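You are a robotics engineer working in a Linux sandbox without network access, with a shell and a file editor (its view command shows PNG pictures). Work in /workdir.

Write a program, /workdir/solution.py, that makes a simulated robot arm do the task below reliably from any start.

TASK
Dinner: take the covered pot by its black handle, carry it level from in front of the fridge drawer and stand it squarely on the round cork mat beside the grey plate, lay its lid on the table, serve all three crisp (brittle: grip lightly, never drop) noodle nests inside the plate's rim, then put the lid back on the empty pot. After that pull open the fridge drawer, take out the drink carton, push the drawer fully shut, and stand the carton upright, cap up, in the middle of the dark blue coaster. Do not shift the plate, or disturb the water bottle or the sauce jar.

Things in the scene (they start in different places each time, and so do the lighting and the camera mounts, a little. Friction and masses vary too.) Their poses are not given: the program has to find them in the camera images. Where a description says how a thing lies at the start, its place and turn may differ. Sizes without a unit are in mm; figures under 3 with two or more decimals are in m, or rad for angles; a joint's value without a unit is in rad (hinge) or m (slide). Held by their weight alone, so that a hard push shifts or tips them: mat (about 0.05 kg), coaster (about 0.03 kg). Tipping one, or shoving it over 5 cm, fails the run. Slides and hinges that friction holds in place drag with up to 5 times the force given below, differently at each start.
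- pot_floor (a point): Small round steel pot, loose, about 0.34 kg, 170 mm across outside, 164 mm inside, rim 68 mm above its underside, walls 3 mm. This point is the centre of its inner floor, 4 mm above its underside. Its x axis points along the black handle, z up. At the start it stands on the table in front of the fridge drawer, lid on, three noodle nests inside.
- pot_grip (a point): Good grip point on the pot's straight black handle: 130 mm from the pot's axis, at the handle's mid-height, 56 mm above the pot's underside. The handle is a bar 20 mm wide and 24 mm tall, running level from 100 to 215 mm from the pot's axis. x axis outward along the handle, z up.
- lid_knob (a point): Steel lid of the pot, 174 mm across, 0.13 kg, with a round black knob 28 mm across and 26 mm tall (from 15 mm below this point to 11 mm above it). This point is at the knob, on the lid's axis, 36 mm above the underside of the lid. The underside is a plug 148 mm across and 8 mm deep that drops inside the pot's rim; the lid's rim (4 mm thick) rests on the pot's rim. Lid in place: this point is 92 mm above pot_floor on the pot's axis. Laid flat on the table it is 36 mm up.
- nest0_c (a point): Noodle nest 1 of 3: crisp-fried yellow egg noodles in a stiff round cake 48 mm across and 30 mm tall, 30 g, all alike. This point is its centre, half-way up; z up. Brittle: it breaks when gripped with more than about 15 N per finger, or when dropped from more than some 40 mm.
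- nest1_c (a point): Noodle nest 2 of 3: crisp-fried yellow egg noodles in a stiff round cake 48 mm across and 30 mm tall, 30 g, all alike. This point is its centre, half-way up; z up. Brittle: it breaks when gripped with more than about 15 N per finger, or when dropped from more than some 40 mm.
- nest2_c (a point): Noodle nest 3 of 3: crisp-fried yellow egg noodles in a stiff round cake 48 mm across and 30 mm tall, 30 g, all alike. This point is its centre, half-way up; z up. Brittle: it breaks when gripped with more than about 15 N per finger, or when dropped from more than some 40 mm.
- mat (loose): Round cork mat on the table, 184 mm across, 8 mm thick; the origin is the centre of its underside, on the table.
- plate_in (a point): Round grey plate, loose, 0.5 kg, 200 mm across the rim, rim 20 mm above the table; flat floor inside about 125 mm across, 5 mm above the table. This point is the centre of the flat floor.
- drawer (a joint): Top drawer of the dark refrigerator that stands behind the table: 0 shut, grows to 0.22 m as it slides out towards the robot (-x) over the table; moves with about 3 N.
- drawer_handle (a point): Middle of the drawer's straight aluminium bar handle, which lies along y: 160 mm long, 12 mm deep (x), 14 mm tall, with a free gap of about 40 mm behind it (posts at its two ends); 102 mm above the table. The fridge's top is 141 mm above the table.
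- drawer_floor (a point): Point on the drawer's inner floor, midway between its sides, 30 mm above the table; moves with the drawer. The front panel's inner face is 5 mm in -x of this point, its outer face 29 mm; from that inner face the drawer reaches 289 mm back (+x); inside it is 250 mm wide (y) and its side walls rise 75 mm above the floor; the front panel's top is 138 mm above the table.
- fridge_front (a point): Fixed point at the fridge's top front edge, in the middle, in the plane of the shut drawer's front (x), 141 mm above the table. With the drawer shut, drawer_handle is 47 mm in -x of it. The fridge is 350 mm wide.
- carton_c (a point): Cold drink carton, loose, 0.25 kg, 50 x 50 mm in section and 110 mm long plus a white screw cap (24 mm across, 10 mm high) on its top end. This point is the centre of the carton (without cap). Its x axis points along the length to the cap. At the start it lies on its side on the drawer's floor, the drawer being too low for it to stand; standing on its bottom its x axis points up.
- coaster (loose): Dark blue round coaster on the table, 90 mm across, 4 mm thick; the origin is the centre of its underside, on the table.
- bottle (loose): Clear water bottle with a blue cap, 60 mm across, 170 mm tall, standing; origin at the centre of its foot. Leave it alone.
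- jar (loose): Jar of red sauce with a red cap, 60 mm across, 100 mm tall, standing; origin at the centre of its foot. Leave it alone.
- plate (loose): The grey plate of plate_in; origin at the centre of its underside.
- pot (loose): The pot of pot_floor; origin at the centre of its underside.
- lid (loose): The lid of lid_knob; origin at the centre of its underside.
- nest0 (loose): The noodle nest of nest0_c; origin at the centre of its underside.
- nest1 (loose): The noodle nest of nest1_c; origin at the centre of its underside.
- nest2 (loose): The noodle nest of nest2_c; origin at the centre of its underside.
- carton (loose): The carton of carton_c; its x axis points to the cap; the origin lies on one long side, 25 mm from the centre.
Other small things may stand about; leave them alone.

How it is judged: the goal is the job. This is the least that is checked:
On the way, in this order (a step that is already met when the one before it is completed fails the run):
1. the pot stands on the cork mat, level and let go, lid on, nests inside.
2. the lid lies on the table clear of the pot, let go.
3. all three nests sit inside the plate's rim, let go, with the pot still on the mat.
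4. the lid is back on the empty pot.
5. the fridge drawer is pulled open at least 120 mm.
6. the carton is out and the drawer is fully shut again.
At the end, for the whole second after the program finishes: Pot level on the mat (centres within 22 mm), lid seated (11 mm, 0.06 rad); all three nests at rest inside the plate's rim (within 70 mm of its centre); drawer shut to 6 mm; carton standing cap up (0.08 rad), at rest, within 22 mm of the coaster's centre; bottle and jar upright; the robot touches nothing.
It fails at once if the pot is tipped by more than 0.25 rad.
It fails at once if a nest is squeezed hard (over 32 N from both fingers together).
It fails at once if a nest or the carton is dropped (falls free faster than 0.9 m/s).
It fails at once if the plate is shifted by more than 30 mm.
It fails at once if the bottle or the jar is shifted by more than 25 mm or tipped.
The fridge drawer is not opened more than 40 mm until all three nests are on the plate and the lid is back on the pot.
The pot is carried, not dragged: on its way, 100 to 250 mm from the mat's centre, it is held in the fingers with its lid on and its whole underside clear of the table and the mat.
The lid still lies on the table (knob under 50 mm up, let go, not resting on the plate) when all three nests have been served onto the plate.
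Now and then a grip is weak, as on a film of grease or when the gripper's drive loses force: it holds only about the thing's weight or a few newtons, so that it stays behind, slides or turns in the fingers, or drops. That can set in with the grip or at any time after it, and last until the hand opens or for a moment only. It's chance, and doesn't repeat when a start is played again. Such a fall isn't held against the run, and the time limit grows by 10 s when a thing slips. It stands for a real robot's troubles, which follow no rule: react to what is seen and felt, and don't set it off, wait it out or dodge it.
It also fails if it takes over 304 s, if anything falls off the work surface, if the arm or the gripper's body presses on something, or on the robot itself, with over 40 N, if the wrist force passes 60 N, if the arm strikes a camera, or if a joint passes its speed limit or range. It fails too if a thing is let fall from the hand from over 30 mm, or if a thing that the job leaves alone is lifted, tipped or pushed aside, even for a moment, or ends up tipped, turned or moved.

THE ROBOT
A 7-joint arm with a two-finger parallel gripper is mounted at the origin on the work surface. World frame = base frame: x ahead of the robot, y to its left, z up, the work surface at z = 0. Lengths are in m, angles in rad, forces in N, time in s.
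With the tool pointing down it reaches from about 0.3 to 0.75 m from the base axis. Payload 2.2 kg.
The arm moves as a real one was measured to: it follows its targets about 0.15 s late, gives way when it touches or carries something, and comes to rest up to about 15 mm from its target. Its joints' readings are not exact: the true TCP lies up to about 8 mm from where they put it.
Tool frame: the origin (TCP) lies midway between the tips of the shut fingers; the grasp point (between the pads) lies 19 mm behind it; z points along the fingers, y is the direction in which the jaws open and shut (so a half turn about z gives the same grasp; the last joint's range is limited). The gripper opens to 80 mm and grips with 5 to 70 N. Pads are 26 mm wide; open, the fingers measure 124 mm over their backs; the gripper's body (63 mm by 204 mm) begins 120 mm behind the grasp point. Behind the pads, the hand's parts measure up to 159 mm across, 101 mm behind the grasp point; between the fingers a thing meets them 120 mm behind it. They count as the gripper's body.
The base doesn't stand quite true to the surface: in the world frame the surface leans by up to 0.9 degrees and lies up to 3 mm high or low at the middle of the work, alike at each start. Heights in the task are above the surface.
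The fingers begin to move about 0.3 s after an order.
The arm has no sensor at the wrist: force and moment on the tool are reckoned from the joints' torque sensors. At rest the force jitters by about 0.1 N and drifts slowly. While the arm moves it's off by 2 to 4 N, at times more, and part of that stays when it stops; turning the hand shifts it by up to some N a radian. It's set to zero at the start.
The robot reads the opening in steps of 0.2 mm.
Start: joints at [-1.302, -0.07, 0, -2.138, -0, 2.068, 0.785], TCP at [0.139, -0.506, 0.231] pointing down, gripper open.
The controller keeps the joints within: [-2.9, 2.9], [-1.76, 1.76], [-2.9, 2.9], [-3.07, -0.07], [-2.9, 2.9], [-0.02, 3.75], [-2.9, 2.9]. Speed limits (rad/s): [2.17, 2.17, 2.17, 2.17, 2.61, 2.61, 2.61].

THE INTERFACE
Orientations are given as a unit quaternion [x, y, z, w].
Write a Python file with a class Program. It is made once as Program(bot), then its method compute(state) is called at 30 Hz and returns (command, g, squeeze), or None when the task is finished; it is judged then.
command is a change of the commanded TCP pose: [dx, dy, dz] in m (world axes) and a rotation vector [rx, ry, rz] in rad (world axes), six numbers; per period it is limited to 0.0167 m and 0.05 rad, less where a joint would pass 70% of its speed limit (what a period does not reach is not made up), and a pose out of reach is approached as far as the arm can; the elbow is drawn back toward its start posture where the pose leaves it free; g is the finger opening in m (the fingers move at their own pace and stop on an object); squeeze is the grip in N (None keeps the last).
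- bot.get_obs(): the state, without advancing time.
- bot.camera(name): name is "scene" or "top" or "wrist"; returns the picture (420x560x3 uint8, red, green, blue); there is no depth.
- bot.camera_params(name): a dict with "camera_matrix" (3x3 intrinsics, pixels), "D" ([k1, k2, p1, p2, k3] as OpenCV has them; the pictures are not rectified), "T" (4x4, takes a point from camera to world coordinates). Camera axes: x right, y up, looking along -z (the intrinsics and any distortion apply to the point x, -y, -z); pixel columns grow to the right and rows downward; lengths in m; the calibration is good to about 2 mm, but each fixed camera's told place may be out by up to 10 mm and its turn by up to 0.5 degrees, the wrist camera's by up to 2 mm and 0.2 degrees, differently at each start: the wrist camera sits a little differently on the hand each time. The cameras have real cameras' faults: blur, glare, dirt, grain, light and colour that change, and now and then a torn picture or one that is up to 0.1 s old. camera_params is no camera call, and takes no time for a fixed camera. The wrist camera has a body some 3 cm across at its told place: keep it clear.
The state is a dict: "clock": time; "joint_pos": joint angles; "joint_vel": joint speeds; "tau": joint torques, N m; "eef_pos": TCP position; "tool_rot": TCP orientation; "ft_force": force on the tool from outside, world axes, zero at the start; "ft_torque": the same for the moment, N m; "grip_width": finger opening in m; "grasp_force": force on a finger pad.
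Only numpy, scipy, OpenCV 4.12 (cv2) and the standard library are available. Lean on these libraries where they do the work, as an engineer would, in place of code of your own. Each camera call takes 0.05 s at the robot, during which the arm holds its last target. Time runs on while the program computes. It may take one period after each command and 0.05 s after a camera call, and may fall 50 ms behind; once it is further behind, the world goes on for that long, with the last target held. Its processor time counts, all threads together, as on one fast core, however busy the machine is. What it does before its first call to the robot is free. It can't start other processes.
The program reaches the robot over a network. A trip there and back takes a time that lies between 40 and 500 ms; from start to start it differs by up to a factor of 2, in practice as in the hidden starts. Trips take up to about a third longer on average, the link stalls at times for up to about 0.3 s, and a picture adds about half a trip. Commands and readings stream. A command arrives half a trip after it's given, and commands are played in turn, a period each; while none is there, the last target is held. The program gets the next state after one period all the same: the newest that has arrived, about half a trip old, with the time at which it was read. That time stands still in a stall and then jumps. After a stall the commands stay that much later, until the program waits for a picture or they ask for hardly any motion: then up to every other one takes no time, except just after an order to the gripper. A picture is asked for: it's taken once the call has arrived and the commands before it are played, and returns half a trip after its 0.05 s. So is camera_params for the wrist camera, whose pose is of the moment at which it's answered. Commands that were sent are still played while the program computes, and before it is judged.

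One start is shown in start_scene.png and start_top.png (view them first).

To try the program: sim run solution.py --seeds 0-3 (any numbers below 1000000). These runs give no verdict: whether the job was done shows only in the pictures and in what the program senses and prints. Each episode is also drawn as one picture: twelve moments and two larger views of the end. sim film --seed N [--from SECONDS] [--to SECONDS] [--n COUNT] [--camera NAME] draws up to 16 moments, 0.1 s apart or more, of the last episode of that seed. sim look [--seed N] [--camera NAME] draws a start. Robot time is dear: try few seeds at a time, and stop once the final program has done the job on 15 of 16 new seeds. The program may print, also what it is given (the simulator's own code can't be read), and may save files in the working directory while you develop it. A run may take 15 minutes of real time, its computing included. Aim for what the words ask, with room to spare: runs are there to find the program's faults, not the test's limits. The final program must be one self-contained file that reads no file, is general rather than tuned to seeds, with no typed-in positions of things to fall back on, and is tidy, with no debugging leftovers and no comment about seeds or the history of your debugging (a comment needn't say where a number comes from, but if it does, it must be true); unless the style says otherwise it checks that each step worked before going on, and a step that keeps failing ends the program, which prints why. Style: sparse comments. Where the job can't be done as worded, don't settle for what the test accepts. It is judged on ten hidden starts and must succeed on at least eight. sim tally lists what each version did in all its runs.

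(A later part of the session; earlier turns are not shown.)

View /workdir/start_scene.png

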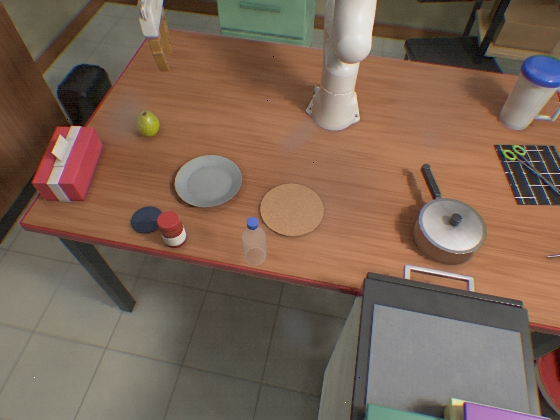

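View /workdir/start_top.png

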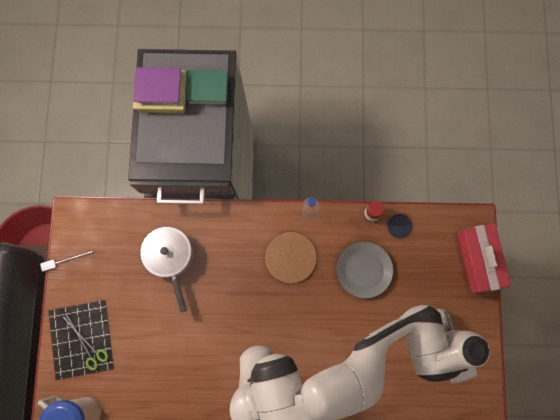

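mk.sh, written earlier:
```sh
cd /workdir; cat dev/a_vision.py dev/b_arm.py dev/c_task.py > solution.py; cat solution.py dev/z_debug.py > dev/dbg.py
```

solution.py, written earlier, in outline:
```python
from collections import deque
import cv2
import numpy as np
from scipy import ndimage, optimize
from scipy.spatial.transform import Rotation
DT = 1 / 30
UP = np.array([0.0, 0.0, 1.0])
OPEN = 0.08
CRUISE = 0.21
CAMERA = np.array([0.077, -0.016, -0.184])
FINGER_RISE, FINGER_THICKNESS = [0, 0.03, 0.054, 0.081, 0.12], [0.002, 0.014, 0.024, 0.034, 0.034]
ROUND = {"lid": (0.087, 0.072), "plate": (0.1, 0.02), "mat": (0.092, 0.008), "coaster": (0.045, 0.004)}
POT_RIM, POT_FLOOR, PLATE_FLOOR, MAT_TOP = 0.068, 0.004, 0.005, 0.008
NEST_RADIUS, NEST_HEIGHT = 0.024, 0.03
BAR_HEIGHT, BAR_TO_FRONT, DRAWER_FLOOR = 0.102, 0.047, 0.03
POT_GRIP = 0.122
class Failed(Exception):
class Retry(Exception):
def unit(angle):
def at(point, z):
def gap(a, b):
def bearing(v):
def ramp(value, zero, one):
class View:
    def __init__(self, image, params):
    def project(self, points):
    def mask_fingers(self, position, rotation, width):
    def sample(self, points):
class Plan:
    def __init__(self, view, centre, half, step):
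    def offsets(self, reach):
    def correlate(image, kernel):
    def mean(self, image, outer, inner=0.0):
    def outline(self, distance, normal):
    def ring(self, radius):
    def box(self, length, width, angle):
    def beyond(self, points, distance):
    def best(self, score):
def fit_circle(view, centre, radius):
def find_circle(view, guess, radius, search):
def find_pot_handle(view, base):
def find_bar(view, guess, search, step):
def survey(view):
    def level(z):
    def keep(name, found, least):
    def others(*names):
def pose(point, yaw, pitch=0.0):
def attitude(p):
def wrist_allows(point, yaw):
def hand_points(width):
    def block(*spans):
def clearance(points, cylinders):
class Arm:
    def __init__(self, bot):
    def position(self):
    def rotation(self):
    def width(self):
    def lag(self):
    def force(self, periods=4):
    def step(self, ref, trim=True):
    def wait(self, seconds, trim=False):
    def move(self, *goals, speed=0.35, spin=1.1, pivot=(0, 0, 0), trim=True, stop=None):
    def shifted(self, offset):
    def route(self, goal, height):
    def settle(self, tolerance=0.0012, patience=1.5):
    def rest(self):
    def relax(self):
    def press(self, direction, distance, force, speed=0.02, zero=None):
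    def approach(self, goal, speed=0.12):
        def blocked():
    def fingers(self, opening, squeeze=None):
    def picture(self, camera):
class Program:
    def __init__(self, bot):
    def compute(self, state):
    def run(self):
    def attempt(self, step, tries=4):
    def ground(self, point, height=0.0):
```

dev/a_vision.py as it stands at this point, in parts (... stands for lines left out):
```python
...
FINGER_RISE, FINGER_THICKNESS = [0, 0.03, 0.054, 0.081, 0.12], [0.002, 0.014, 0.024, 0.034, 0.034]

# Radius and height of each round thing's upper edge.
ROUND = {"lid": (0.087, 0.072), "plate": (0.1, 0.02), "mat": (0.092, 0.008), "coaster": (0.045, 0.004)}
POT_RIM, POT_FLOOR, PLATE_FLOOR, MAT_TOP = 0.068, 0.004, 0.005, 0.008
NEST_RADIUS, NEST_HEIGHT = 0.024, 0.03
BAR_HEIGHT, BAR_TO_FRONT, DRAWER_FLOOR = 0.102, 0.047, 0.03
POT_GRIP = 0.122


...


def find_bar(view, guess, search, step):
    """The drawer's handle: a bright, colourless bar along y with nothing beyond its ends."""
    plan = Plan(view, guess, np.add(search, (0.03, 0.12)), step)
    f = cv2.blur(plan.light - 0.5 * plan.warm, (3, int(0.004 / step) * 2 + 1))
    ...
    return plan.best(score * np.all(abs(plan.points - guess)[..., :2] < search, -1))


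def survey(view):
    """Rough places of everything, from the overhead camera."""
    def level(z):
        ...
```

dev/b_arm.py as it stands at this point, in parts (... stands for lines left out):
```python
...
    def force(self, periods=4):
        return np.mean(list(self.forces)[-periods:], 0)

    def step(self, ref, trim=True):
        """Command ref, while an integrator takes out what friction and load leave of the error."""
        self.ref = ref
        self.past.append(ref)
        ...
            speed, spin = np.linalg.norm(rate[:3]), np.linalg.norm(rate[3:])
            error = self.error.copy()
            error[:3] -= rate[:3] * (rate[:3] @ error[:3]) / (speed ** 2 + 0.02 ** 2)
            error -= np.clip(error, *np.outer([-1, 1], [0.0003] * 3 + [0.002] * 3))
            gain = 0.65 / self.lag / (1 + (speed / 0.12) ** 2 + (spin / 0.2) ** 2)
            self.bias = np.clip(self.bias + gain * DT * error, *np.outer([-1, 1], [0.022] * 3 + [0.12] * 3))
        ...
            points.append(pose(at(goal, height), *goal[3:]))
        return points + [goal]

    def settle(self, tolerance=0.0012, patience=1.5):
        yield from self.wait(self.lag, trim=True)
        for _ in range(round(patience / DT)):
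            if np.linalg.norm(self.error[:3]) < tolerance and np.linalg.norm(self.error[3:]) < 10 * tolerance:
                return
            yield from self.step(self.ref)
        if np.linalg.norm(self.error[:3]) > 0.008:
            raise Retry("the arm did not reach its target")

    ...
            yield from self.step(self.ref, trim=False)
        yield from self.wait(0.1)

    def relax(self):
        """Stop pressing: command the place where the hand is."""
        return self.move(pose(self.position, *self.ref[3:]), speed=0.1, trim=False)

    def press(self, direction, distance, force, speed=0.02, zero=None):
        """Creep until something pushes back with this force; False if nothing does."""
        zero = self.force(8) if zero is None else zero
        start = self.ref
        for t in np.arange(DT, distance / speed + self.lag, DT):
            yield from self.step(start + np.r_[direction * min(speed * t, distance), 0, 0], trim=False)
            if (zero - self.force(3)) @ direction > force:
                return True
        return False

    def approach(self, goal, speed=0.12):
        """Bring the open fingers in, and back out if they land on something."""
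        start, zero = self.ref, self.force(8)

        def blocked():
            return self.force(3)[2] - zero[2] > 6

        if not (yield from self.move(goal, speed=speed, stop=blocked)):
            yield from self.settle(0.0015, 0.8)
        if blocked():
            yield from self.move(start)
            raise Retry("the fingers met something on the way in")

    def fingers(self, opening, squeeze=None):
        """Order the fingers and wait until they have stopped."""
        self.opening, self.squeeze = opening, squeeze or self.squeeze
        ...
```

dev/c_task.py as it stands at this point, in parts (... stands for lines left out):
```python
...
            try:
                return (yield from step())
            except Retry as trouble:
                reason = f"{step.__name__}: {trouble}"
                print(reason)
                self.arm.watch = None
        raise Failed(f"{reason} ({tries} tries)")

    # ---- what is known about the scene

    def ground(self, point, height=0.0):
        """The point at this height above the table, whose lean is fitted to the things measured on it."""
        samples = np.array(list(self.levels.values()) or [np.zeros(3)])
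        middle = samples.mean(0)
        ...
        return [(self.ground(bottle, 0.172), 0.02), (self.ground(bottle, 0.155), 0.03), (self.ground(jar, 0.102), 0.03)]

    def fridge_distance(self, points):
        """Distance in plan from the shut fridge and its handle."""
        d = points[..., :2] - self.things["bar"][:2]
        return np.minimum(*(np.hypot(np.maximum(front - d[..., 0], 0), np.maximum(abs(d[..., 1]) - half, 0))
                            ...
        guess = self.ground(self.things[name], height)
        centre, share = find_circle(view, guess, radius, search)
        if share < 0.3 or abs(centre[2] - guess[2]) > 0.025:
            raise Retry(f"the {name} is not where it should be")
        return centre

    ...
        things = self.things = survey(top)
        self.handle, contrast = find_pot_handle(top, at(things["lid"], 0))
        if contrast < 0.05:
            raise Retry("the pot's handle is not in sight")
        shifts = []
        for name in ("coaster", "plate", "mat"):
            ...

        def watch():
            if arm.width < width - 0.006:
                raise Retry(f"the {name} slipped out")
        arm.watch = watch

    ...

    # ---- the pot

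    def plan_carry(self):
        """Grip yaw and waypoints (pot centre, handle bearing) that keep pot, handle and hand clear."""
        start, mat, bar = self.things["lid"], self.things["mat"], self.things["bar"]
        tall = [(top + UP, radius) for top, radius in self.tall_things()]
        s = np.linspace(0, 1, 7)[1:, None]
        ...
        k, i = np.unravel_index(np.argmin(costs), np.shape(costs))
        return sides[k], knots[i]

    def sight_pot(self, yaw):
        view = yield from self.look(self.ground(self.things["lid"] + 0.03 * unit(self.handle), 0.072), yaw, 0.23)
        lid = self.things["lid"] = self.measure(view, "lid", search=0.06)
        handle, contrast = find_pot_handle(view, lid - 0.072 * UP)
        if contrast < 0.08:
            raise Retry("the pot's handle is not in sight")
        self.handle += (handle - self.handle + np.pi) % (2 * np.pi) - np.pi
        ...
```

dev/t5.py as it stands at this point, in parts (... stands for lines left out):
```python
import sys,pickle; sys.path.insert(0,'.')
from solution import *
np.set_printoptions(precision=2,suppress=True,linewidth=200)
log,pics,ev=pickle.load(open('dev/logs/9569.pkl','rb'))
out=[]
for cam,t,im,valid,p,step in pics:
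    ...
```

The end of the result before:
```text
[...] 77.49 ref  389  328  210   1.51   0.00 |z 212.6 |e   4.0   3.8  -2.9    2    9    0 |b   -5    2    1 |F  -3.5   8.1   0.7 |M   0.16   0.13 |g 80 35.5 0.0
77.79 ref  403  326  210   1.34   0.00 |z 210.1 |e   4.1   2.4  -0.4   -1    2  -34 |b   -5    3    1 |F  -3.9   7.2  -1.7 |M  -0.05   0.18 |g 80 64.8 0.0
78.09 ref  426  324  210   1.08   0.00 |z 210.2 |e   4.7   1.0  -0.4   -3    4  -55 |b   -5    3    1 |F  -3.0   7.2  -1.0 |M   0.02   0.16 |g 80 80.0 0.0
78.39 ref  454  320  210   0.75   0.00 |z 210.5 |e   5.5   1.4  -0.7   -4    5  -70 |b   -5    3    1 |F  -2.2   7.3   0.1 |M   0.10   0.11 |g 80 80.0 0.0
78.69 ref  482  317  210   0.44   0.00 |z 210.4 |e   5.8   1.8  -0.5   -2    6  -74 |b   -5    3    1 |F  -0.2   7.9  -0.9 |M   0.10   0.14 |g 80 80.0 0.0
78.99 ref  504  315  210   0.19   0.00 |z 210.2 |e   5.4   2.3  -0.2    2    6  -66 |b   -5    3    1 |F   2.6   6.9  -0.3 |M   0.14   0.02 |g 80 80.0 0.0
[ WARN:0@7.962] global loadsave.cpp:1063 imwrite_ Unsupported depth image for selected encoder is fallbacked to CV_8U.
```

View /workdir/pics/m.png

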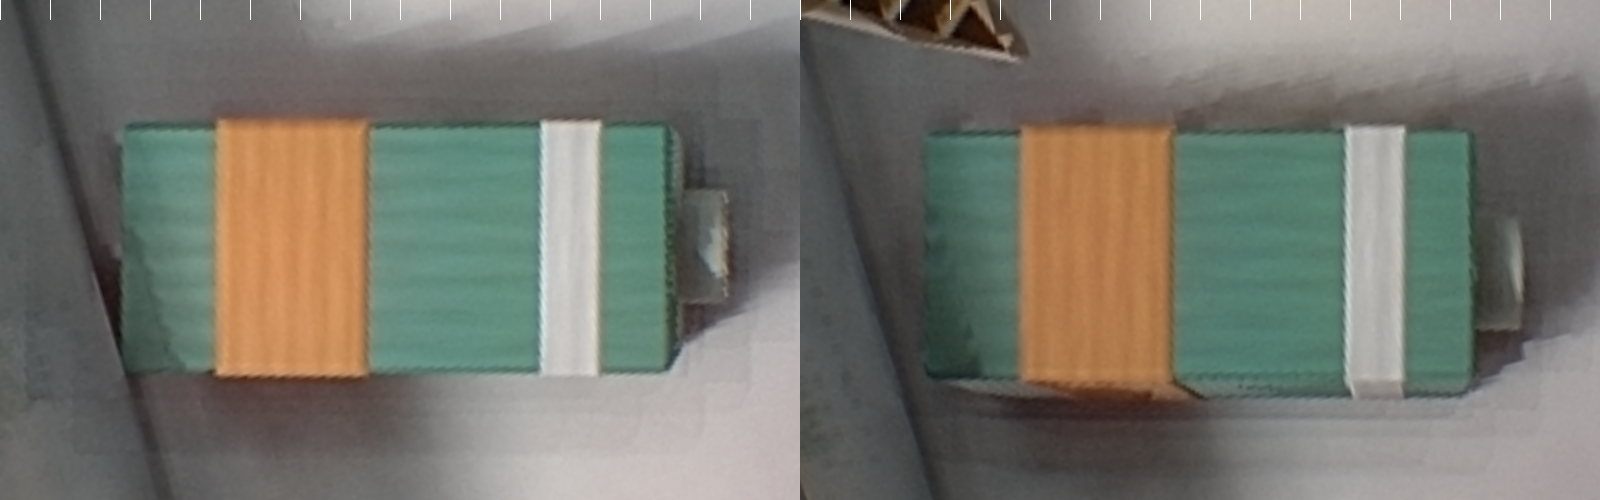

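```bash
cd /workdir; cat > dev/t6.py <<'E'
import sys,pickle; sys.path.insert(0,'.')
from solution import *
np.set_printoptions(precision=2,suppress=True,linewidth=200)
DH=[(0,.333,0),(0,0,-np.pi/2),(0,.316,np.pi/2),(.0825,0,np.pi/2),(-.0825,.384,-np.pi/2),(0,0,np.pi/2),(.088,0,np.pi/2)]
def jac(q,tcp):
    T=np.eye(4);J=[]
    for (a,d,al),t in zip(DH,q):
        c,s,ca,sa=np.cos(t),np.sin(t),np.cos(al),np.sin(al)
        T=T@np.array([[c,-s,0,a],[s*ca,c*ca,-sa,-sa*d],[s*sa,c*sa,ca,ca*d],[0,0,0,1]])
        J.append(np.r_[np.cross(T[:3,2],tcp-T[:3,3]),T[:3,2]])
    return np.array(J).T
for tag in sys.argv[1:]:
  log,pics,ev=pickle.load(open(f'dev/logs/{tag}.pkl','rb'))
  W=np.array([1,1,1,.2,.2,.2])*1e3
  for width in (.0005,.002,.006):
    A=[];B=[];s=np.zeros(7);qp=log[0][0]['joint_pos']
    for i,(st,ref,bias,err,g,sq) in enumerate(log):
        q=st['joint_pos']; s=np.clip(s+(q-qp)/width,-1,1); qp=q
        if i<10 or st['grasp_force']>0 or np.abs(st['joint_vel']).max()>.5: continue
        J=jac(q,st['eef_pos'])*W[:,None]
        A.append(np.hstack([J*s,J*st['joint_vel'],J])); B.append((log[i-5][2]+err)*W)
    A=np.array(A);B=np.array(B)
    x=np.linalg.lstsq(A.reshape(-1,21),B.ravel(),rcond=None)[0]
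    print(width,B.std(0),(B-A@x).std(0));print(x.reshape(3,7)*1e3)
E
python3 dev/t6.py 9569
```

```text
0.0005 [4.51 3.49 2.81 2.8  3.71 3.29] [2.65 1.75 2.27 1.76 1.86 1.62]
[[  0.27   1.71  -1.13   1.13   9.02   9.16  10.97]
 [-16.22  53.48  21.06  50.35 160.56  96.09  79.59]
 [  4.     1.7   -1.97   4.48   2.98   0.94  -2.57]]
0.002 [4.51 3.49 2.81 2.8  3.71 3.29] [2.7  1.77 2.29 1.79 1.89 1.57]
[[  0.19   1.01  -1.32   0.42   8.71   8.92  11.26]
 [-16.73  57.23  21.75  53.11 183.8   96.    79.34]
 [  4.49   1.95  -2.46   4.67   2.98   0.97  -2.42]]
0.006 [4.51 3.49 2.81 2.8  3.71 3.29] [2.68 1.85 2.31 1.85 1.95 1.62]
[[  0.08   0.51  -1.58   0.06   8.09   8.74  10.95]
 [-15.52  59.61  20.92  54.42 228.15  96.99  81.14]
 [  5.21   2.12  -3.24   4.7    2.78   1.07  -2.68]]
```

```bash
cd /workdir; python3 - <<'E'
s=open('dev/a_vision.py').read()
s=s.replace('''def survey(view):''','''def find_lid(view, guess, search):
    """Centre of the lid's rim, which is told from other round things by the knob above it."""
    rim = Plan(view, guess, search + 0.1, 0.002)
    top = Plan(view, guess + 0.033 * UP, search + 0.1, 0.002)
    knob = ndimage.maximum_filter(top.ring(0.014) * ramp(top.mean(top.warm, 0.012), 0.7, 0.4), 7)
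    centre, score = rim.best(rim.ring(0.087) * ramp(knob, 0.1, 0.45) * (gap(rim.points, guess) < search))
    centre, share = fit_circle(view, centre, 0.087)
    return centre, share * (score > 0.2)


def find_nests(view, floor, radius):
    """Centres of the undersides of the yellow cakes that stand within radius of the point floor."""
    plan = Plan(view, floor + 0.024 * UP, radius + 0.045, 0.0015)
    yellow = plan.warm - 2 * plan.red
    contrast = plan.mean(yellow, 0.021, 0.008) - np.percentile(yellow[plan.seen], 30)
    disc = plan.mean(ramp(yellow - np.percentile(yellow[plan.seen], 30), 0.03, 0.25), NEST_RADIUS)
    score = (disc + 0.5 * plan.ring(NEST_RADIUS)) * ramp(contrast, 0.08, 0.2)
    score *= (gap(plan.points, floor) < radius) * plan.seen
    nests = []
    while True:
        centre, best = plan.best(score)
        if best < 0.8:
            return nests
        nests.append(at(centre, floor[2]))
        score *= gap(plan.points, centre) > 0.04


def green(plan):
    return ramp(np.percentile(plan.red[plan.seen], 70).clip(-0.1, 0.1) - plan.red, 0.03, 0.2) * plan.seen


def refine_box(view, centre, length, width, angle):
    plan = Plan(view, centre, length / 2 + 0.025, 0.0012)
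    near = gap(plan.points, centre) < 0.008
    angles = angle + np.radians(np.arange(-9, 10, 1.5))
    return max(((*plan.best(plan.box(length, width, a) * near), a) for a in angles), key=lambda f: f[1])


def find_lying_carton(view, floor, search):
    """Middle of the carton's underside, bearing of its cap and a score; the orange band marks the bottom end."""
    plan = Plan(view, floor + 0.05 * UP, search + 0.07, 0.003)
    mask, (x, y), found = green(plan), plan.offsets(0.075), []
    for angle in np.radians(np.arange(0, 360, 10)):
        u, v = x * np.cos(angle) + y * np.sin(angle), y * np.cos(angle) - x * np.sin(angle)
        body = (abs(u) < 0.055) & (abs(v) < 0.025)
        bands = ((u > -0.037) & (u < -0.006)) | ((u > 0.028) & (u < 0.04))
        teal = body & ~bands
        rest = (abs(u) < 0.065) & (abs(v) < 0.035) & ~teal
        score = plan.correlate(mask, teal / teal.sum() - rest / rest.sum())
        found.append((*plan.best(score * (gap(plan.points, floor) < search)), angle))
    centre, score, angle = max(found, key=lambda f: f[1])
    centre, _, angle = refine_box(view, centre, 0.11, 0.05, angle)
    return at(centre, floor[2]), angle, score


def find_standing_carton(view, floor, search):
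    """Middle of the carton's bottom, bearing of a side and a score; it must show its cap on a teal square."""
    plan = Plan(view, floor + 0.11 * UP, search + 0.05, 0.002)
    mask = green(plan)
    cap = np.maximum(plan.mean(mask, 0.024, 0.016) - plan.mean(mask, 0.009), 0) * (gap(plan.points, floor) < search)
    found = [(*plan.best(plan.box(0.05, 0.05, a) * cap), a) for a in np.radians(np.arange(0, 90, 9))]
    centre, score, angle = max(found, key=lambda f: f[1])
    centre, _, angle = refine_box(view, centre, 0.05, 0.05, angle)
    return at(centre, floor[2]), angle, score


def survey(view):''')
open('dev/a_vision.py','w').write(s)

s=open('dev/b_arm.py').read()
s=s.replace('''    def step(self, ref, trim=True):
        """Command ref, while an integrator takes out what friction and load leave of the error."""''','''    def step(self, ref, trim=True, loose=np.zeros(3)):
        """Command ref; an integrator takes out the error that friction and load leave, except along loose."""''')
s=s.replace('''            error -= np.clip''','''            error[:3] -= loose * (loose @ error[:3])
            error -= np.clip''')
a=s.index("        if np.linalg.norm(self.error[:3]) > 0.008"); b=s.index("    def rest")
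s=s[:a]+"\n"+s[b:]
a=s.index("    def relax"); b=s.index("    def fingers")
s=s[:a]+'''    def relax(self):
        """Stop pushing: command the place where the hand is."""
        return self.move(pose(self.position, *self.ref[3:]), speed=0.15, trim=False)

    def creep(self, direction, distance, speed, stop):
        """Advance steadily, giving way along the direction, until stop() holds; False if it never does."""
        start = self.ref
        for t in np.arange(DT, distance / speed + self.lag + 0.1, DT):
            travelled = min(speed * (t - 0.1 * (1 - np.exp(-t / 0.1))), distance)
            yield from self.step(start + np.r_[direction * travelled, 0, 0], loose=direction)
            if stop():
                return True
        return False

    def approach(self, goal, speed=0.055):
        """Bring the open fingers in, and back out if they land on something."""
        start, zero = self.ref, self.force(8)

        def blocked():
            return self.force(3)[2] - zero[2] > 6

        if not (yield from self.move(goal, speed=speed, stop=blocked)):
            yield from self.settle(0.0018, 1.0)
        if blocked() or np.linalg.norm(self.error[:3]) > 0.007:
            yield from self.move(start, speed=0.12)
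            raise Retry("the fingers met something on the way in")

'''+s[b:]
s=s.replace("def settle(self, tolerance=0.0012, patience=1.5)","def settle(self, tolerance=0.002, patience=1.5)")
open('dev/b_arm.py','w').write(s)

s=open('dev/c_task.py').read()
a=s.index("    def plan_carry"); b=s.index("    def sight_pot")
open('dev/carry.txt','w').write(s[a:b])
E
cat > dev/c1.txt <<'E'
# ---------------------------------------------------------------- the job

class Program:
    def __init__(self, bot):
        self.arm = Arm(bot)
        self.things = {}
        self.levels = {}
        self.handle = None
        self.nests_in_pot, self.nests_on_plate = None, []
        self.lost = None
        self.script = self.run()

    def compute(self, state):
        self.arm.state = state
        try:
            return next(self.script), self.arm.opening, self.arm.squeeze
        except StopIteration:
            return None

    def run(self):
        try:
            for step in (self.find_things, self.move_pot, self.remove_lid):
                yield from self.attempt(step)
            for _ in range(6):
                if len(self.nests_on_plate) < 3:
                    yield from self.attempt(self.serve_nest)
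            if len(self.nests_on_plate) < 3:
                raise Failed("the nests do not stay on the plate")
            for step in (self.replace_lid, self.open_drawer, self.take_out_carton, self.shut_drawer, self.serve_carton):
                yield from self.attempt(step)
            print("Dinner is served.")
        except Failed as reason:
            print("Stopped:", reason)
        yield from self.arm.rest()

    def attempt(self, step, tries=4):
        for _ in range(tries):
            try:
                return (yield from step())
            except Retry as trouble:
                reason = f"{step.__name__}: {trouble}"
                print(reason)
                yield from self.recover()
        raise Failed(f"{reason} ({tries} tries)")

    def recover(self):
        """After a slip, put down whatever is still in the fingers and note where that was."""
        arm = self.arm
        if arm.watch is None:
            return
        arm.watch = None
        self.lost = arm.position
        yield from arm.move(pose(arm.position, *arm.ref[3:]), speed=0.25, trim=False)
        yield from arm.wait(arm.lag)
        if arm.width > arm.opening + 0.004:
            zero = self.unloaded
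            yield from arm.creep(-UP, arm.ref[2] - self.ground(arm.ref, 0.008)[2], 0.025,
                                 lambda: arm.force(3)[2] - zero > 3)
        yield from arm.fingers(self.wide)
        yield from arm.move(arm.shifted(0.05 * UP), speed=0.1)

    # ---- what is known about the scene

    def ground(self, point, height=0.0):
        """The point at this height above the table, whose lean is fitted to the things measured on it."""
        samples = np.array(list(self.levels.values()) or [np.zeros(3)])
        middle = samples.mean(0)
        d = samples - middle
        slope = np.linalg.solve(d[:, :2].T @ d[:, :2] + 0.03 * np.eye(2), d[:, :2].T @ d[:, 2])
        return at(point, middle[2] + (np.asarray(point)[:2] - middle[:2]) @ slope + height)

    def tall_things(self):
        bottle, jar = self.things["bottle"], self.things["jar"]
        return [(self.ground(bottle, 0.172), 0.02), (self.ground(bottle, 0.155), 0.03), (self.ground(jar, 0.102), 0.03)]

    def pot_shape(self):
        pot = self.things["pot"]
        handle = [(self.ground(pot + r * unit(self.handle), 0.078), 0.012) for r in np.arange(0.1, 0.22, 0.015)]
        return [(self.ground(pot, 0.09), 0.088), (self.ground(pot, 0.116), 0.014)] + handle

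    def fridge_distance(self, points):
        """Distance in plan from the shut fridge and its handle."""
        d = points[..., :2] - self.things["bar"][:2]
        return np.minimum(*(np.hypot(np.maximum(front - d[..., 0], 0), np.maximum(abs(d[..., 1]) - half, 0))
                            for front, half in ((-0.006, 0.085), (BAR_TO_FRONT, 0.175))))

    def before_fridge(self, distance):
        """A place on the strip of table that the pot has left free."""
        return self.ground(self.things["bar"] - (distance, 0, 0))

    def look(self, point, yaw=None, height=CRUISE):
        """Wrist picture with the point in the part that the open fingers leave free."""
        arm = self.arm
        if yaw is None:
            yaw = np.clip(arm.ref[3], bearing(point) - 0.8, bearing(point) + 0.8)
        goal = pose(at(point, height), yaw)
        goal[:2] -= attitude(goal).apply(CAMERA)[:2] - 0.11 * (height - CAMERA[2] - point[2]) * unit(yaw)[:2]
        goal[:2] *= max(1, 0.3 / gap(goal, (0, 0)))
        if np.abs(goal - arm.ref).max() > 0.015 or arm.opening < OPEN:
            def open_when_clear():
                if arm.ref[2] > height - 0.03:
                    arm.opening = OPEN
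            yield from arm.move(*arm.route(goal, height), stop=open_when_clear)
            yield from arm.rest()
        return arm.picture("wrist")

    def locate(self, view, name, search=0.05):
        """Measure a round thing that stands on the table; returns how far off its earlier place was."""
        radius, height = ROUND[name]
        guess = self.ground(self.things[name], height)
        centre, share = find_circle(view, guess, radius, search)
        if share < 0.3 or abs(centre[2] - guess[2]) > 0.025:
            raise Retry(f"the {name} is not where it should be")
        self.things[name], self.levels[name] = centre, centre - height * UP
        return (centre - guess) * (1, 1, 0)

    def find_things(self):
        top = self.arm.picture("top")
        things = self.things = survey(top)
        self.handle, contrast = find_pot_handle(top, at(things["pot"], 0))
        if contrast < 0.05:
            raise Retry("the pot's handle is not in sight")
        shifts = []
        for name in ("coaster", "plate", "mat"):
            shifts.append(self.locate((yield from self.look(things[name], bearing(things[name]))), name))
        for name in ("bottle", "jar"):
            things[name] += np.mean(shifts, 0)
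        for name in ("pot", "bar"):
            things[name] += shifts[-1]

    # ---- picking and placing

    def best_yaw(self, point, opening, yaws=None, obstacles=(), extra=None):
        """The yaw that leaves the hand most room at this point, and its merit."""
        yaws = np.arange(-3.2, 4.5, 0.1) if yaws is None else np.asarray(yaws)
        yaws = yaws[wrist_allows(point, yaws)]
        turns = Rotation.from_euler("ZX", np.c_[yaws, np.full(len(yaws), np.pi)]).as_matrix()
        hands = point + hand_points(opening) @ turns.transpose(0, 2, 1)
        merit = 2 * np.minimum(clearance(hands, self.tall_things()), 0.025)
        merit += np.minimum(clearance(hands, obstacles), 0.012)
        if extra:
            merit += extra(hands)
        merit -= 0.001 * (abs(yaws - bearing(point)) + abs(yaws - self.arm.ref[3]))
        return yaws[merit.argmax()], merit.max()

    def travel(self, goal, height, load=0.0, speed=0.35):
        """Go to goal at this height, bending towards the base if the bottle or the jar is near the way."""
        arm, hand = self.arm, hand_points(self.arm.width)
        hand = np.vstack([hand, load * unit(np.arange(12) * np.pi / 6) + 0.03 * UP])
        options = []
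        for bend in (0.0, 0.04, 0.08, 0.12):
            route = arm.route(goal, height)
            if bend:
                middle = (arm.ref + goal) / 2
                middle[:3] = at(middle[:3] - bend * unit(bearing(middle)), max(height, goal[2]))
                route = arm.route(middle, height)[:-1] + [middle] + route[-1 - (goal[2] < height - 0.003):]
            knots = [arm.ref] + route
            poses = [a + (b - a) * u for a, b in zip(knots, route) for u in (0.2, 0.4, 0.6, 0.8, 1.0)]
            room = clearance(np.array([p[:3] + attitude(p).apply(hand) for p in poses]), self.tall_things())
            options.append((np.maximum(0.03 - room, 0).max() + 0.02 * bend, route))
            if room.min() > 0.03:
                break
        yield from arm.move(*min(options, key=lambda o: o[0])[1], speed=speed)

    def pick(self, goal, depth, opening, sizes, squeeze, name, height=0.0):
        """Come in along the fingers over the last depth, close, and keep watch on the grip."""
        arm = self.arm
        arm.opening = self.wide = opening
        hover = goal - np.r_[attitude(goal).apply(UP) * depth, 0, 0]
        yield from self.travel(hover, max(height, hover[2] + 0.05), speed=0.3)
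        yield from arm.settle()
        yield from arm.approach(goal)
        self.unloaded = arm.force(6)[2]
        yield from arm.fingers(max(sizes[0] - 0.015, 0), squeeze)
        width = arm.width

        def watch():
            if arm.width < width - 0.008:
                raise Retry(f"the {name} slipped out")
        arm.watch = watch
        if not sizes[0] < width < sizes[1]:
            yield from self.release()
            yield from arm.move(hover, speed=0.12)
            raise Retry(f"the fingers closed to {width * 1000:.0f} mm on the {name}")

    def lift(self, height, speed=0.1):
        return self.arm.move(self.arm.shifted(height * UP), speed=speed)

    def set_down(self, goal, weight=0.0, margin=0.008, speed=0.018):
        """Lower the held thing to just above its support, then on until the support is felt."""
        arm = self.arm
        zero = arm.force(12)[2]

        def landed():
            return arm.force(3)[2] - zero > weight + 3

        if not (yield from arm.move(goal + np.r_[margin * UP, 0, 0], speed=0.08, stop=landed)):
            yield from arm.settle()
            yield from arm.creep(-UP, margin + 0.012 + 0.003 * weight, speed, landed)
        yield from arm.move(arm.past[-round(arm.lag / DT)], speed=0.1, trim=False)

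    def release(self):
        self.arm.watch = None
        yield from self.arm.fingers(self.wide)

    # ---- the pot

E
cat > dev/c2.txt <<'E'
    def sight_pot(self, yaw):
        """Measure the covered pot and its handle; returns the height of its underside above the table."""
        guess = self.ground(self.things["pot"], 0.074)
        view = yield from self.look(guess, yaw, 0.23)
        lid, share = find_lid(view, guess, 0.07)
        handle, contrast = find_pot_handle(view, lid - 0.072 * UP)
        if share < 0.3 or contrast < 0.08:
            raise Retry("the pot is not where it should be")
        self.things["pot"], self.things["lid"] = lid, lid
        self.levels.setdefault("pot", lid - 0.072 * UP)
        self.handle += (handle - self.handle + np.pi) % (2 * np.pi) - np.pi
        return np.clip(lid[2] - self.ground(lid, 0.072)[2], 0, MAT_TOP)

    def move_pot(self):
        arm, things = self.arm, self.things
        if self.lost is not None and gap(things["pot"], things["mat"]) > 0.1:
            self.locate((yield from self.look(things["mat"])), "mat", 0.04)
        self.lost = None
        side, _ = self.plan_carry()
        raised = yield from self.sight_pot(self.handle + side)
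        side, knots = self.plan_carry()

        def holding(knot, lift, tilt=0.0):
            grip = self.ground(knot, 0.036 + lift) + POT_GRIP * unit(knot[2])
            return pose(grip, knot[2] + side, -tilt * np.cos(side))

        yield from self.pick(holding(knots[0], raised), 0.04, 0.046, (0.013, 0.026), 70, "pot's handle", 0.17)
        pivot = attitude(arm.ref).inv().apply(self.ground(knots[0], raised) - arm.ref[:3])
        low = 0.015 if self.fridge_distance(things["pot"]) < 0.1 else 0.028
        yield from arm.move(holding(knots[0], raised + low), speed=0.06)
        yield from arm.settle(0.003)
        weight, grip_watch = self.unloaded - arm.force(8)[2], arm.watch

        def watch():
            self.handle = arm.past[-round(arm.lag / DT)][3] - side
            things["pot"] = arm.position - POT_GRIP * unit(self.handle)
            grip_watch()
            if self.unloaded - arm.force(12)[2] < max(0.55 * weight, 2.9):
                raise Retry("the pot has sunk in the fingers")
        arm.watch = watch
        yield from arm.move(holding(knots[1], raised + low), *(holding(k, 0.034, POT_DROOP) for k in knots[2:]),
                            speed=0.17, spin=0.75, pivot=pivot)
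        yield from arm.wait(arm.lag, trim=True)
        arm.watch = grip_watch
        things["pot"], self.handle = things["mat"].copy(), knots[-1][2]
        yield from self.set_down(holding(knots[-1], MAT_TOP, POT_DROOP), weight, 0.012)
        yield from self.release()
        yield from self.lift(0.04)
        yield from self.sight_pot(self.best_yaw(self.ground(things["mat"], 0.09), 0.052)[0])
        if gap(things["pot"], things["mat"]) > 0.013:
            raise Retry("the pot is off the middle of the mat")

    # ---- the lid

    def sight_lid(self, yaw):
        """Measure the lid, searching more widely if it is not where it was last put."""
        places = [(self.things["lid"], 0.05)]
        if self.lost is not None:
            places = [(self.ground(self.lost, z), 0.1) for z in (0.012, 0.084)]
        places += [(self.ground(self.things["pot"], 0.08), 0.08), (self.before_fridge(0.16) + 0.012 * UP, 0.12)]
        self.lost = None
        for guess, search in places:
            view = yield from self.look(guess, yaw)
            lid, share = find_lid(view, guess, search)
            if share > 0.3 and gap(lid, guess) > 0.03:
                lid, share = find_lid((yield from self.look(lid, yaw)), lid, 0.03)
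            if share > 0.3:
                self.things["lid"] = lid
                return lid
        raise Retry("the lid is not in sight")

    def move_lid(self, yaw, support, margin):
        """Carry the lid by its knob until its rim's top edge is at the point support."""
        lid = yield from self.sight_lid(yaw)
        level = min((self.ground(lid, z)[2] for z in (0.012, 0.08)), key=lambda z: abs(z - lid[2]))
        grip = at(lid, lid[2] + np.clip(level - lid[2], -0.003, 0.003) + 0.012)
        yield from self.pick(pose(grip, yaw), 0.035, 0.054, (0.019, 0.034), 40, "lid's knob", 0.15)
        yield from self.lift(0.02, 0.06)
        goal = pose(support + 0.012 * UP, yaw)
        yield from self.travel(goal + np.r_[0.028 * UP, 0, 0], self.ground(self.things["pot"], 0.128)[2], 0.087, 0.27)
        self.things["lid"] = support
        yield from self.set_down(goal, 1.3, margin)
        yield from self.release()
        yield from self.lift(0.035)
        return (yield from self.sight_lid(yaw))

    def remove_lid(self):
        pot, spot = self.things["pot"], self.before_fridge(0.16)
        spot[1] = max(spot[1], pot[1] + 0.26) if spot[1] > pot[1] else min(spot[1], pot[1] - 0.26)
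        self.lid_yaw, _ = self.best_yaw(self.ground(pot, 0.09), 0.052)
        lid = yield from self.move_lid(self.lid_yaw, self.ground(spot, 0.012), 0.008)
        if gap(lid, pot) < 0.2 or lid[2] > self.ground(lid, 0.024)[2]:
            raise Retry("the lid does not lie on the table")

    def replace_lid(self):
        if gap(self.things["lid"], self.things["pot"]) > 0.18 and self.lost is None:
            if (yield from self.sight_open_pot(self.lid_yaw)):
                raise Retry("the pot is not empty")
        seat = self.ground(self.things["pot"], MAT_TOP + 0.072)
        lid = yield from self.move_lid(self.lid_yaw, seat, 0.016)
        if gap(lid, seat) > 0.007 or abs(lid[2] - seat[2]) > 0.008:
            raise Retry("the lid is not seated")

    # ---- the nests

    def sight_open_pot(self, yaw):
        guess = self.ground(self.things["pot"], MAT_TOP + POT_RIM)
        view = yield from self.look(guess, yaw)
        rim, share = find_circle(view, guess, 0.0845, 0.025)
        if share < 0.25:
            raise Retry("the open pot is not in sight")
        pot = self.things["pot"] = view.eye + (rim - view.eye) * (guess[2] - view.eye[2]) / (rim[2] - view.eye[2])
        self.nests_in_pot = find_nests(view, self.ground(pot, MAT_TOP + POT_FLOOR), 0.068)
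        return self.nests_in_pot

    def sight_plate(self):
        view = yield from self.look(self.things["plate"])
        self.locate(view, "plate", 0.03)
        nests = find_nests(view, self.ground(self.things["plate"], PLATE_FLOOR), 0.1)
        self.nests_on_plate = [n for n in nests if gap(n, self.things["plate"]) < 0.058]
        return [n for n in nests if gap(n, self.things["plate"]) >= 0.058]

    def nest_yaw(self, nest, others, in_pot=False):
        pot = self.ground(self.things["pot"], MAT_TOP + POT_RIM)

        def wall(hands):
            room = np.where(hands[..., 2] < pot[2] + 0.006, 0.082 - gap(hands, pot), 1)
            return np.minimum(room.min(-1), 0.01)
        obstacles = [(n + NEST_HEIGHT * UP, NEST_RADIUS) for n in others if n is not nest]
        return self.best_yaw(nest + NEST_GRIP * UP, NEST_OPENING, None,
                             obstacles + ([] if in_pot else self.pot_shape()), wall if in_pot else None)

    def choose_from_pot(self):
        def easiest():
            plans = [(n, *self.nest_yaw(n, self.nests_in_pot, True)) for n in self.nests_in_pot]
            return max(plans, key=lambda p: p[2])[:2]

        yaw = easiest()[1] if self.nests_in_pot else self.lid_yaw
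        for _ in range(2):
            if not (yield from self.sight_open_pot(yaw)):
                return None
            nest, yaw = easiest()
            if abs(yaw - self.arm.ref[3]) < 0.7:
                break
        return nest, yaw

    def choose_stray(self):
        """A nest that has ended up on the plate's slope or on the table."""
        strays = yield from self.sight_plate()
        if len(self.nests_on_plate) == 3:
            return None
        if strays:
            nest = strays[0] + 0.005 * UP
            return nest, self.nest_yaw(nest, self.nests_on_plate)[0]
        middle = (self.things["pot"] + self.things["plate"]) / 2
        for place in (middle, middle - (0.12, 0, 0), middle + (0.12, 0, 0)):
            view = yield from self.look(self.ground(place), height=0.3)
            for nest in find_nests(view, self.ground(place), 0.2):
                if min(gap(nest, self.things["pot"]), gap(nest, self.things["plate"])) > 0.105:
                    yaw, _ = self.nest_yaw(nest, [])
                    for close in find_nests((yield from self.look(nest, yaw)), self.ground(nest), 0.03):
                        return close, yaw
        raise Retry("a nest is missing")

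    def free_slot(self):
        """The next of three evenly spread places on the plate's floor, and the yaw to use there."""
        plate, served = self.ground(self.things["plate"], PLATE_FLOOR), self.nests_on_plate
        layouts = []
        for angle in np.radians(np.arange(0, 120, 10)):
            for radius in (0.034, 0.042):
                slots = plate + radius * unit(angle + np.arange(3) * 2 * np.pi / 3)
                room = np.min([gap(slots, n) for n in served] + [np.full(3, 0.058)], 0)
                keep = np.argsort(-room)[:3 - len(served)]
                tall = clearance(slots[keep], self.tall_things())
                layouts.append((room[keep].min() - 0.3 * radius + 0.01 * tall, slots[keep]))
        plans = [(slot, *self.nest_yaw(slot, served)) for slot in max(layouts, key=lambda l: l[0])[1]]
        return max(plans, key=lambda p: p[2])[:2]

    def serve_nest(self):
        if self.lost is not None:
            self.lost = None
            yield from self.sight_plate()
            if len(self.nests_on_plate) == 3:
                return
        chosen = (yield from self.choose_from_pot()) or (yield from self.choose_stray())
        if chosen is None:
            return
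        nest, yaw = chosen
        clear = self.ground(self.things["pot"], MAT_TOP + POT_RIM + 0.036)[2]
        yield from self.pick(pose(nest + NEST_GRIP * UP, yaw), 0.032, NEST_OPENING, (0.026, 0.056), 8, "nest", 0.15)
        self.nests_in_pot = [n for n in self.nests_in_pot if n is not nest]
        yield from self.lift(0.03, 0.08)
        slot, yaw = self.free_slot()
        goal = pose(slot + NEST_GRIP * UP, yaw)
        yield from self.travel(goal + np.r_[0.04 * UP, 0, 0], clear, NEST_RADIUS, 0.25)
        yield from self.arm.settle(0.003, 0.6)
        yield from self.set_down(goal, margin=0.006, speed=0.014)
        yield from self.release()
        yield from self.lift(0.03, 0.08)
        before = len(self.nests_on_plate)
        yield from self.sight_plate()
        if len(self.nests_on_plate) <= before:
            raise Retry("the nest is not on the plate")

    # ---- the drawer

    def sight_bar(self, guess, yaw, search=0.03):
        guess = self.ground(guess, BAR_HEIGHT)
        bar, contrast = find_bar((yield from self.look(guess, yaw, 0.23)), guess + 0.005 * UP, (search, 0.04), 0.001)
        if contrast < 0.1:
            raise Retry("the drawer's handle is not in sight")
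        return at(bar, guess[2])

    def open_drawer(self):
        arm, things = self.arm, self.things
        yaw = np.pi / 2
        bar = yield from self.sight_bar(things.get("pulled", things["bar"]), yaw, 0.06 if "pulled" in things else 0.03)
        if "pulled" not in things:
            things["bar"] = bar
        things["pulled"] = bar.copy()
        goal = things["bar"][0] - 0.205
        if bar[0] > goal + 0.025:
            yield from self.pick(pose(bar - 0.015 * UP, yaw), 0.03, 0.031, (0.005, 0.018), 40, "drawer's handle", 0.17)
            zero = arm.force()[0]

            def pulled(short):
                things["pulled"][0] = arm.position[0]
                return arm.position[0] < goal + short or arm.force()[0] - zero > 28
            yield from arm.creep(-unit(0), bar[0] - goal + 0.05, 0.09, lambda: pulled(0.035))
            yield from arm.creep(-unit(0), 0.07, 0.04, lambda: pulled(0.008))
            yield from arm.relax()
            yield from self.release()
            yield from self.lift(0.035)
            things["pulled"] = yield from self.sight_bar(things["pulled"], yaw)
        if things["pulled"][0] > goal + 0.025:
            raise Retry("the drawer is not open far enough")
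        self.lost = None

    def shut_drawer(self):
        arm, things = self.arm, self.things
        shut, bar = things["bar"], things["pulled"]
        yield from arm.move(arm.shifted((0.16 - min(arm.ref[2], 0.16)) * UP))
        arm.opening = 0.0
        yield from self.travel(pose(self.ground(bar - (0.045, 0, 0), BAR_HEIGHT - 0.017), 0), 0.16)
        yield from arm.settle(0.003, 0.6)
        zero = arm.force(8)[0]

        def resisted():
            return zero - arm.force()[0] > 25
        yield from arm.creep(unit(0), shut[0] - bar[0] + 0.08, 0.09,
                             lambda: resisted() or arm.position[0] > shut[0] - 0.019 - 0.035)
        yield from arm.creep(unit(0), 0.1, 0.035, resisted)
        things["pulled"] = at(arm.position + (0.019, 0, 0), shut[2])
        yield from arm.move(pose(arm.position - (0.025, 0, 0), 0), speed=0.15, trim=False)
        things["pulled"] = yield from self.sight_bar(things["pulled"], np.pi / 2)
        if things["pulled"][0] < shut[0] - 0.003:
            raise Retry("the drawer is not shut")

    # ---- the carton

    def sight_carton(self, places, yaw=None):
        """Find the carton near one of these points of a floor; returns (standing, underside, bearing)."""
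        if self.lost is not None:
            places = [self.ground(self.lost)] + places
            self.lost = None
        for floor in places:
            for search in (0.14, 0.03):
                view = yield from self.look(floor + 0.08 * UP, yaw, 0.24)
                base, angle, score = find_standing_carton(view, floor, search)
                standing = score > 0.3
                if not standing:
                    base, angle, score = find_lying_carton(view, floor, search)
                    if score < 0.45:
                        break
                if gap(base, floor) < 0.06:
                    return standing, base, angle
                floor = base
        raise Retry("the carton is not in sight")

    def lay_carton(self, base, angle, standing, obstacles=()):
        """Move the carton to the table before the fridge, a lying one with its cap away from the robot."""
        spot = self.before_fridge(0.31)
        half_turns = np.pi * np.arange(-2, 3)
        yaws = angle + (half_turns if not standing else np.r_[half_turns, half_turns + np.pi / 2])
        grip = (0.078 if standing else 0.014) * UP
        yaw, _ = self.best_yaw(base + grip, 0.074, yaws, obstacles)
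        ends = bearing(spot) + yaw - angle + 2 * np.pi * np.arange(-2, 3)
        end = bearing(spot) if standing else min(ends[wrist_allows(spot, ends)], key=lambda y: abs(y - yaw))
        yield from self.pick(pose(base + grip, yaw), 0.045, 0.074, (0.042, 0.058), 35, "carton", 0.18)
        yield from self.lift(0.03)
        yield from self.travel(pose(spot + grip + 0.03 * UP, end), spot[2] + grip[2] + 0.17, 0.06, 0.28)
        yield from self.set_down(pose(spot + grip, end), 2.5)
        yield from self.release()
        yield from self.lift(0.045)
        return spot

    def take_out_carton(self):
        bar = self.things["pulled"]
        panel = bar[0] + BAR_TO_FRONT
        inside = self.ground(bar + (0.15, 0, 0), DRAWER_FLOOR)
        self.lost = None
        standing, base, angle = yield from self.sight_carton([inside, self.before_fridge(0.31)], 0.0)
        if base[0] > panel and abs(base[1] - bar[1]) < 0.125:
            front = [(self.ground((panel + 0.012, y), 0.138), 0.012) for y in bar[1] + np.arange(-0.17, 0.18, 0.01)]
            spot = yield from self.lay_carton(base, angle, standing, front)
            standing, base, angle = yield from self.sight_carton([spot], bearing(spot))
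        if base[0] > bar[0]:
            raise Retry("the carton is in the drawer's way")
        self.things["carton"] = base

    def stand_carton(self, base, angle):
        """Grip the lying carton with the hand leaning over its cap, and swing it upright."""
        arm = self.arm
        angle = bearing(unit(angle))
        grasp = pose(base + 0.017 * UP - 0.008 * unit(angle), angle, -0.8)
        yield from self.pick(grasp, 0.055, 0.076, (0.042, 0.058), 45, "carton", 0.12)
        held = attitude(grasp).inv().apply(base + 0.025 * UP - grasp[:3])
        spot = self.before_fridge(0.19)
        goal = pose(spot + 0.055 * UP, bearing(spot) + 1.35, grasp[4] + np.pi / 2)
        goal[:3] -= attitude(goal).apply(held)
        above = goal + np.r_[0.03 * UP, 0, 0]
        turned = pose(at(grasp[:3] + (above[:3] - grasp[:3]) / 2, above[2]), goal[3], grasp[4] / 2)
        yield from arm.move(arm.shifted(0.04 * UP), turned, above, speed=0.2, spin=0.9, pivot=held)
        yield from arm.settle(0.003)
        yield from self.set_down(goal, 2.5, 0.01)
        yield from self.release()
        yield from arm.move(arm.shifted(-0.075 * attitude(goal).apply(UP)), speed=0.12)
        self.things["carton"] = spot

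    def carry_carton(self, base, angle):
        """Take the standing carton by its top to the coaster, round the food rather than over it."""
        arm, coaster = self.arm, self.ground(self.things["coaster"], 0.004)
        grip = 0.078 * UP
        end, _ = self.best_yaw(coaster + grip, 0.074)
        yaw, _ = self.best_yaw(base + grip, 0.074, angle + np.pi / 2 * np.arange(-4, 5))
        yield from self.pick(pose(base + grip, yaw), 0.045, 0.074, (0.042, 0.058), 40, "carton", 0.18)
        goal = pose(coaster + grip, end)
        if gap(base, coaster) < 0.05:
            goal[3] = yaw
            yield from self.lift(0.02)
        else:
            height = self.ground(self.things["pot"], 0.22)[2]
            ways = [np.array([base, 0.3 * unit(0.0), r * unit(a), coaster])
                    for r in (0.3, 0.4, 0.5) for a in bearing(coaster) * np.array([0.5, 0.75, 1.0, 1.25])]
            way = min(ways, key=self.exposure)
            share = np.r_[0, np.cumsum(gap(way[1:], way[:-1]))]
            yaws = yaw + (end - yaw) * share / share[-1]
            yield from self.lift(0.02)
            yield from arm.move(*(pose(at(p, height), y) for p, y in zip(way, yaws)),
                                goal + np.r_[0.04 * UP, 0, 0], speed=0.3)
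        self.things["carton"] = coaster
        yield from self.set_down(goal, 2.5)
        yield from self.release()
        yield from self.lift(0.05)

    def exposure(self, way):
        """Length of a path, with what lies over other things counted many times."""
        points = np.linspace(way[:-1], way[1:], 20)
        over = sum(ramp(gap(points, self.things[name]) - radius, 0.05, 0)
                   for name, radius in (("pot", 0.09), ("plate", 0.1), ("jar", 0.08), ("bottle", 0.1)))
        return gap(way[1:], way[:-1]) @ (1 + 10 * over.mean(0))

    def serve_carton(self):
        for _ in range(6):
            places = [self.ground(self.things["carton"]), self.before_fridge(0.25)]
            standing, base, angle = yield from self.sight_carton(places)
            self.things["carton"] = base
            if standing and gap(base, self.things["coaster"]) < 0.012:
                return
            if standing:
                yield from self.carry_carton(base, angle)
            elif gap(base, self.before_fridge(0.31)) < 0.04 and unit(angle) @ unit(bearing(base)) > 0.95:
                yield from self.stand_carton(base, angle)
            else:
                self.things["carton"] = yield from self.lay_carton(base, angle, False, self.pot_shape())
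        raise Retry("the carton does not end up on the coaster")
E
sed -i 's/start, mat, bar = self.things\["lid"\]/start, mat, bar = self.things["pot"]/' dev/carry.txt
cat dev/c1.txt dev/carry.txt dev/c2.txt > dev/c_task.py; rm dev/c1.txt dev/c2.txt dev/carry.txt
python3 - <<'E'
s=open('dev/a_vision.py').read()
a=s.index('def survey')
s=s[:a]+s[a:].replace('"lid"','"pot"')
s=s.replace('ROUND = {"lid": (0.087, 0.072), ','ROUND = {').replace('POT_GRIP = 0.122','POT_GRIP, POT_DROOP = 0.122, 0.0\nNEST_GRIP, NEST_OPENING = 0.009, 0.061')
open('dev/a_vision.py','w').write(s)
s=open('dev/z_debug.py').read()
s+='''
_sd, _pick = Program.set_down, Program.pick
def _set_down(self, goal, *a, **k):
    if _S['step'] == 'move_pot':
        yield from self.arm.wait(.2); self.arm.picture('wrist'); self.arm.picture('scene')
    yield from _sd(self, goal, *a, **k)
    print('  down dz %.1f' % ((self.arm.position[2] - goal[2]) * 1e3), 'dxy', (self.arm.position - goal[:3])[:2].round(4) * 1e3)
def _pk2(self, goal, *a, **k):
    yield from _pick(self, goal, *a, **k)
    print('  pick', a[4], goal.round(3), 'err', (self.arm.error[:3] * 1e3).round(1), 'w %.1f f %.1f' % (self.arm.width * 1e3, self.arm.state['grasp_force']))
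    if _S['step'] == 'move_pot': self.arm.picture('wrist')
Program.set_down, Program.pick = _set_down, _pk2
def _trace(name):
    f = globals()[name]
    def g(*a):
        r = f(*a); _EV.append((_S['arm'].state['clock'], (name, len(_PICS) - 1, a[1:], r))); return r
    globals()[name] = g
for _n in ('find_lid', 'find_nests', 'find_circle', 'find_bar', 'find_lying_carton', 'find_standing_carton', 'find_pot_handle'): _trace(_n)
'''
open('dev/z_debug.py','w').write(s)
E
sh dev/mk.sh; cat > dev/t7.py <<'E'
import sys,pickle,time; sys.path.insert(0,'.')
from solution import *
np.set_printoptions(precision=4,suppress=True,linewidth=200)
log,pics,ev=pickle.load(open('dev/logs/9569.pkl','rb'))
def V(t):
    cam,t,im,valid,p,step=min([p for p in pics if p[0]=='wrist'],key=lambda p:abs(p[1]-t)); v=View(im,p); v.valid=valid.astype(np.float32); return v
A=np.array
for f,t,a in [(find_lid,14.7,(A([.5,.3,.076]),.07)),(find_lid,44.4,(A([.43,.33,.016]),.07)),(find_lid,47.7,(A([.47,0,.08]),.07)),(find_nests,47.7,(A([.475,0,.014]),.068)),(find_nests,49.7,(A([.475,0,.014]),.068)),(find_nests,7.3,(A([.41,-.19,.0]),.2)),(find_lying_carton,80.5,(A([.54,.33,.034]),.14)),(find_standing_carton,80.5,(A([.54,.33,.034]),.14)),(find_lying_carton,44.4,(A([.43,.33,.004]),.14))]:
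    v=V(t);t0=time.process_time(); print(f.__name__,t,f(v,*a),'%.2f'%(time.process_time()-t0))
E
python3 dev/t7.py
```

```text
find_lid 14.7 (array([0.5015, 0.3064, 0.0759]), 0.7166666666666667) 0.13
find_lid 44.4 (array([0.4357, 0.3313, 0.0165]), 0.9583333333333334) 0.11
find_lid 47.7 (array([ 0.4659, -0.0113,  0.0762]), 0.3416666666666667) 0.14
find_nests 47.7 [array([ 0.4385, -0.0185,  0.014 ]), array([0.4775, 0.0325, 0.014 ]), array([ 0.515 , -0.0275,  0.014 ])] 0.07
find_nests 49.7 [array([0.4775, 0.034 , 0.014 ]), array([ 0.4385, -0.017 ,  0.014 ]), array([ 0.5135, -0.026 ,  0.014 ])] 0.08
find_nests 7.3 [] 0.29
find_lying_carton 80.5 (array([0.529 , 0.3172, 0.034 ]), np.float64(0.27052603405912107), 0.6355907320976257) 0.85
find_standing_carton 80.5 (array([0.5152, 0.3148, 0.034 ]), np.float64(0.23561944901923448), 0.20149832963943481) 0.59
find_lying_carton 44.4 (array([0.428, 0.244, 0.004]), np.float64(2.9845130209103035), 0.21091070771217346) 0.90
```

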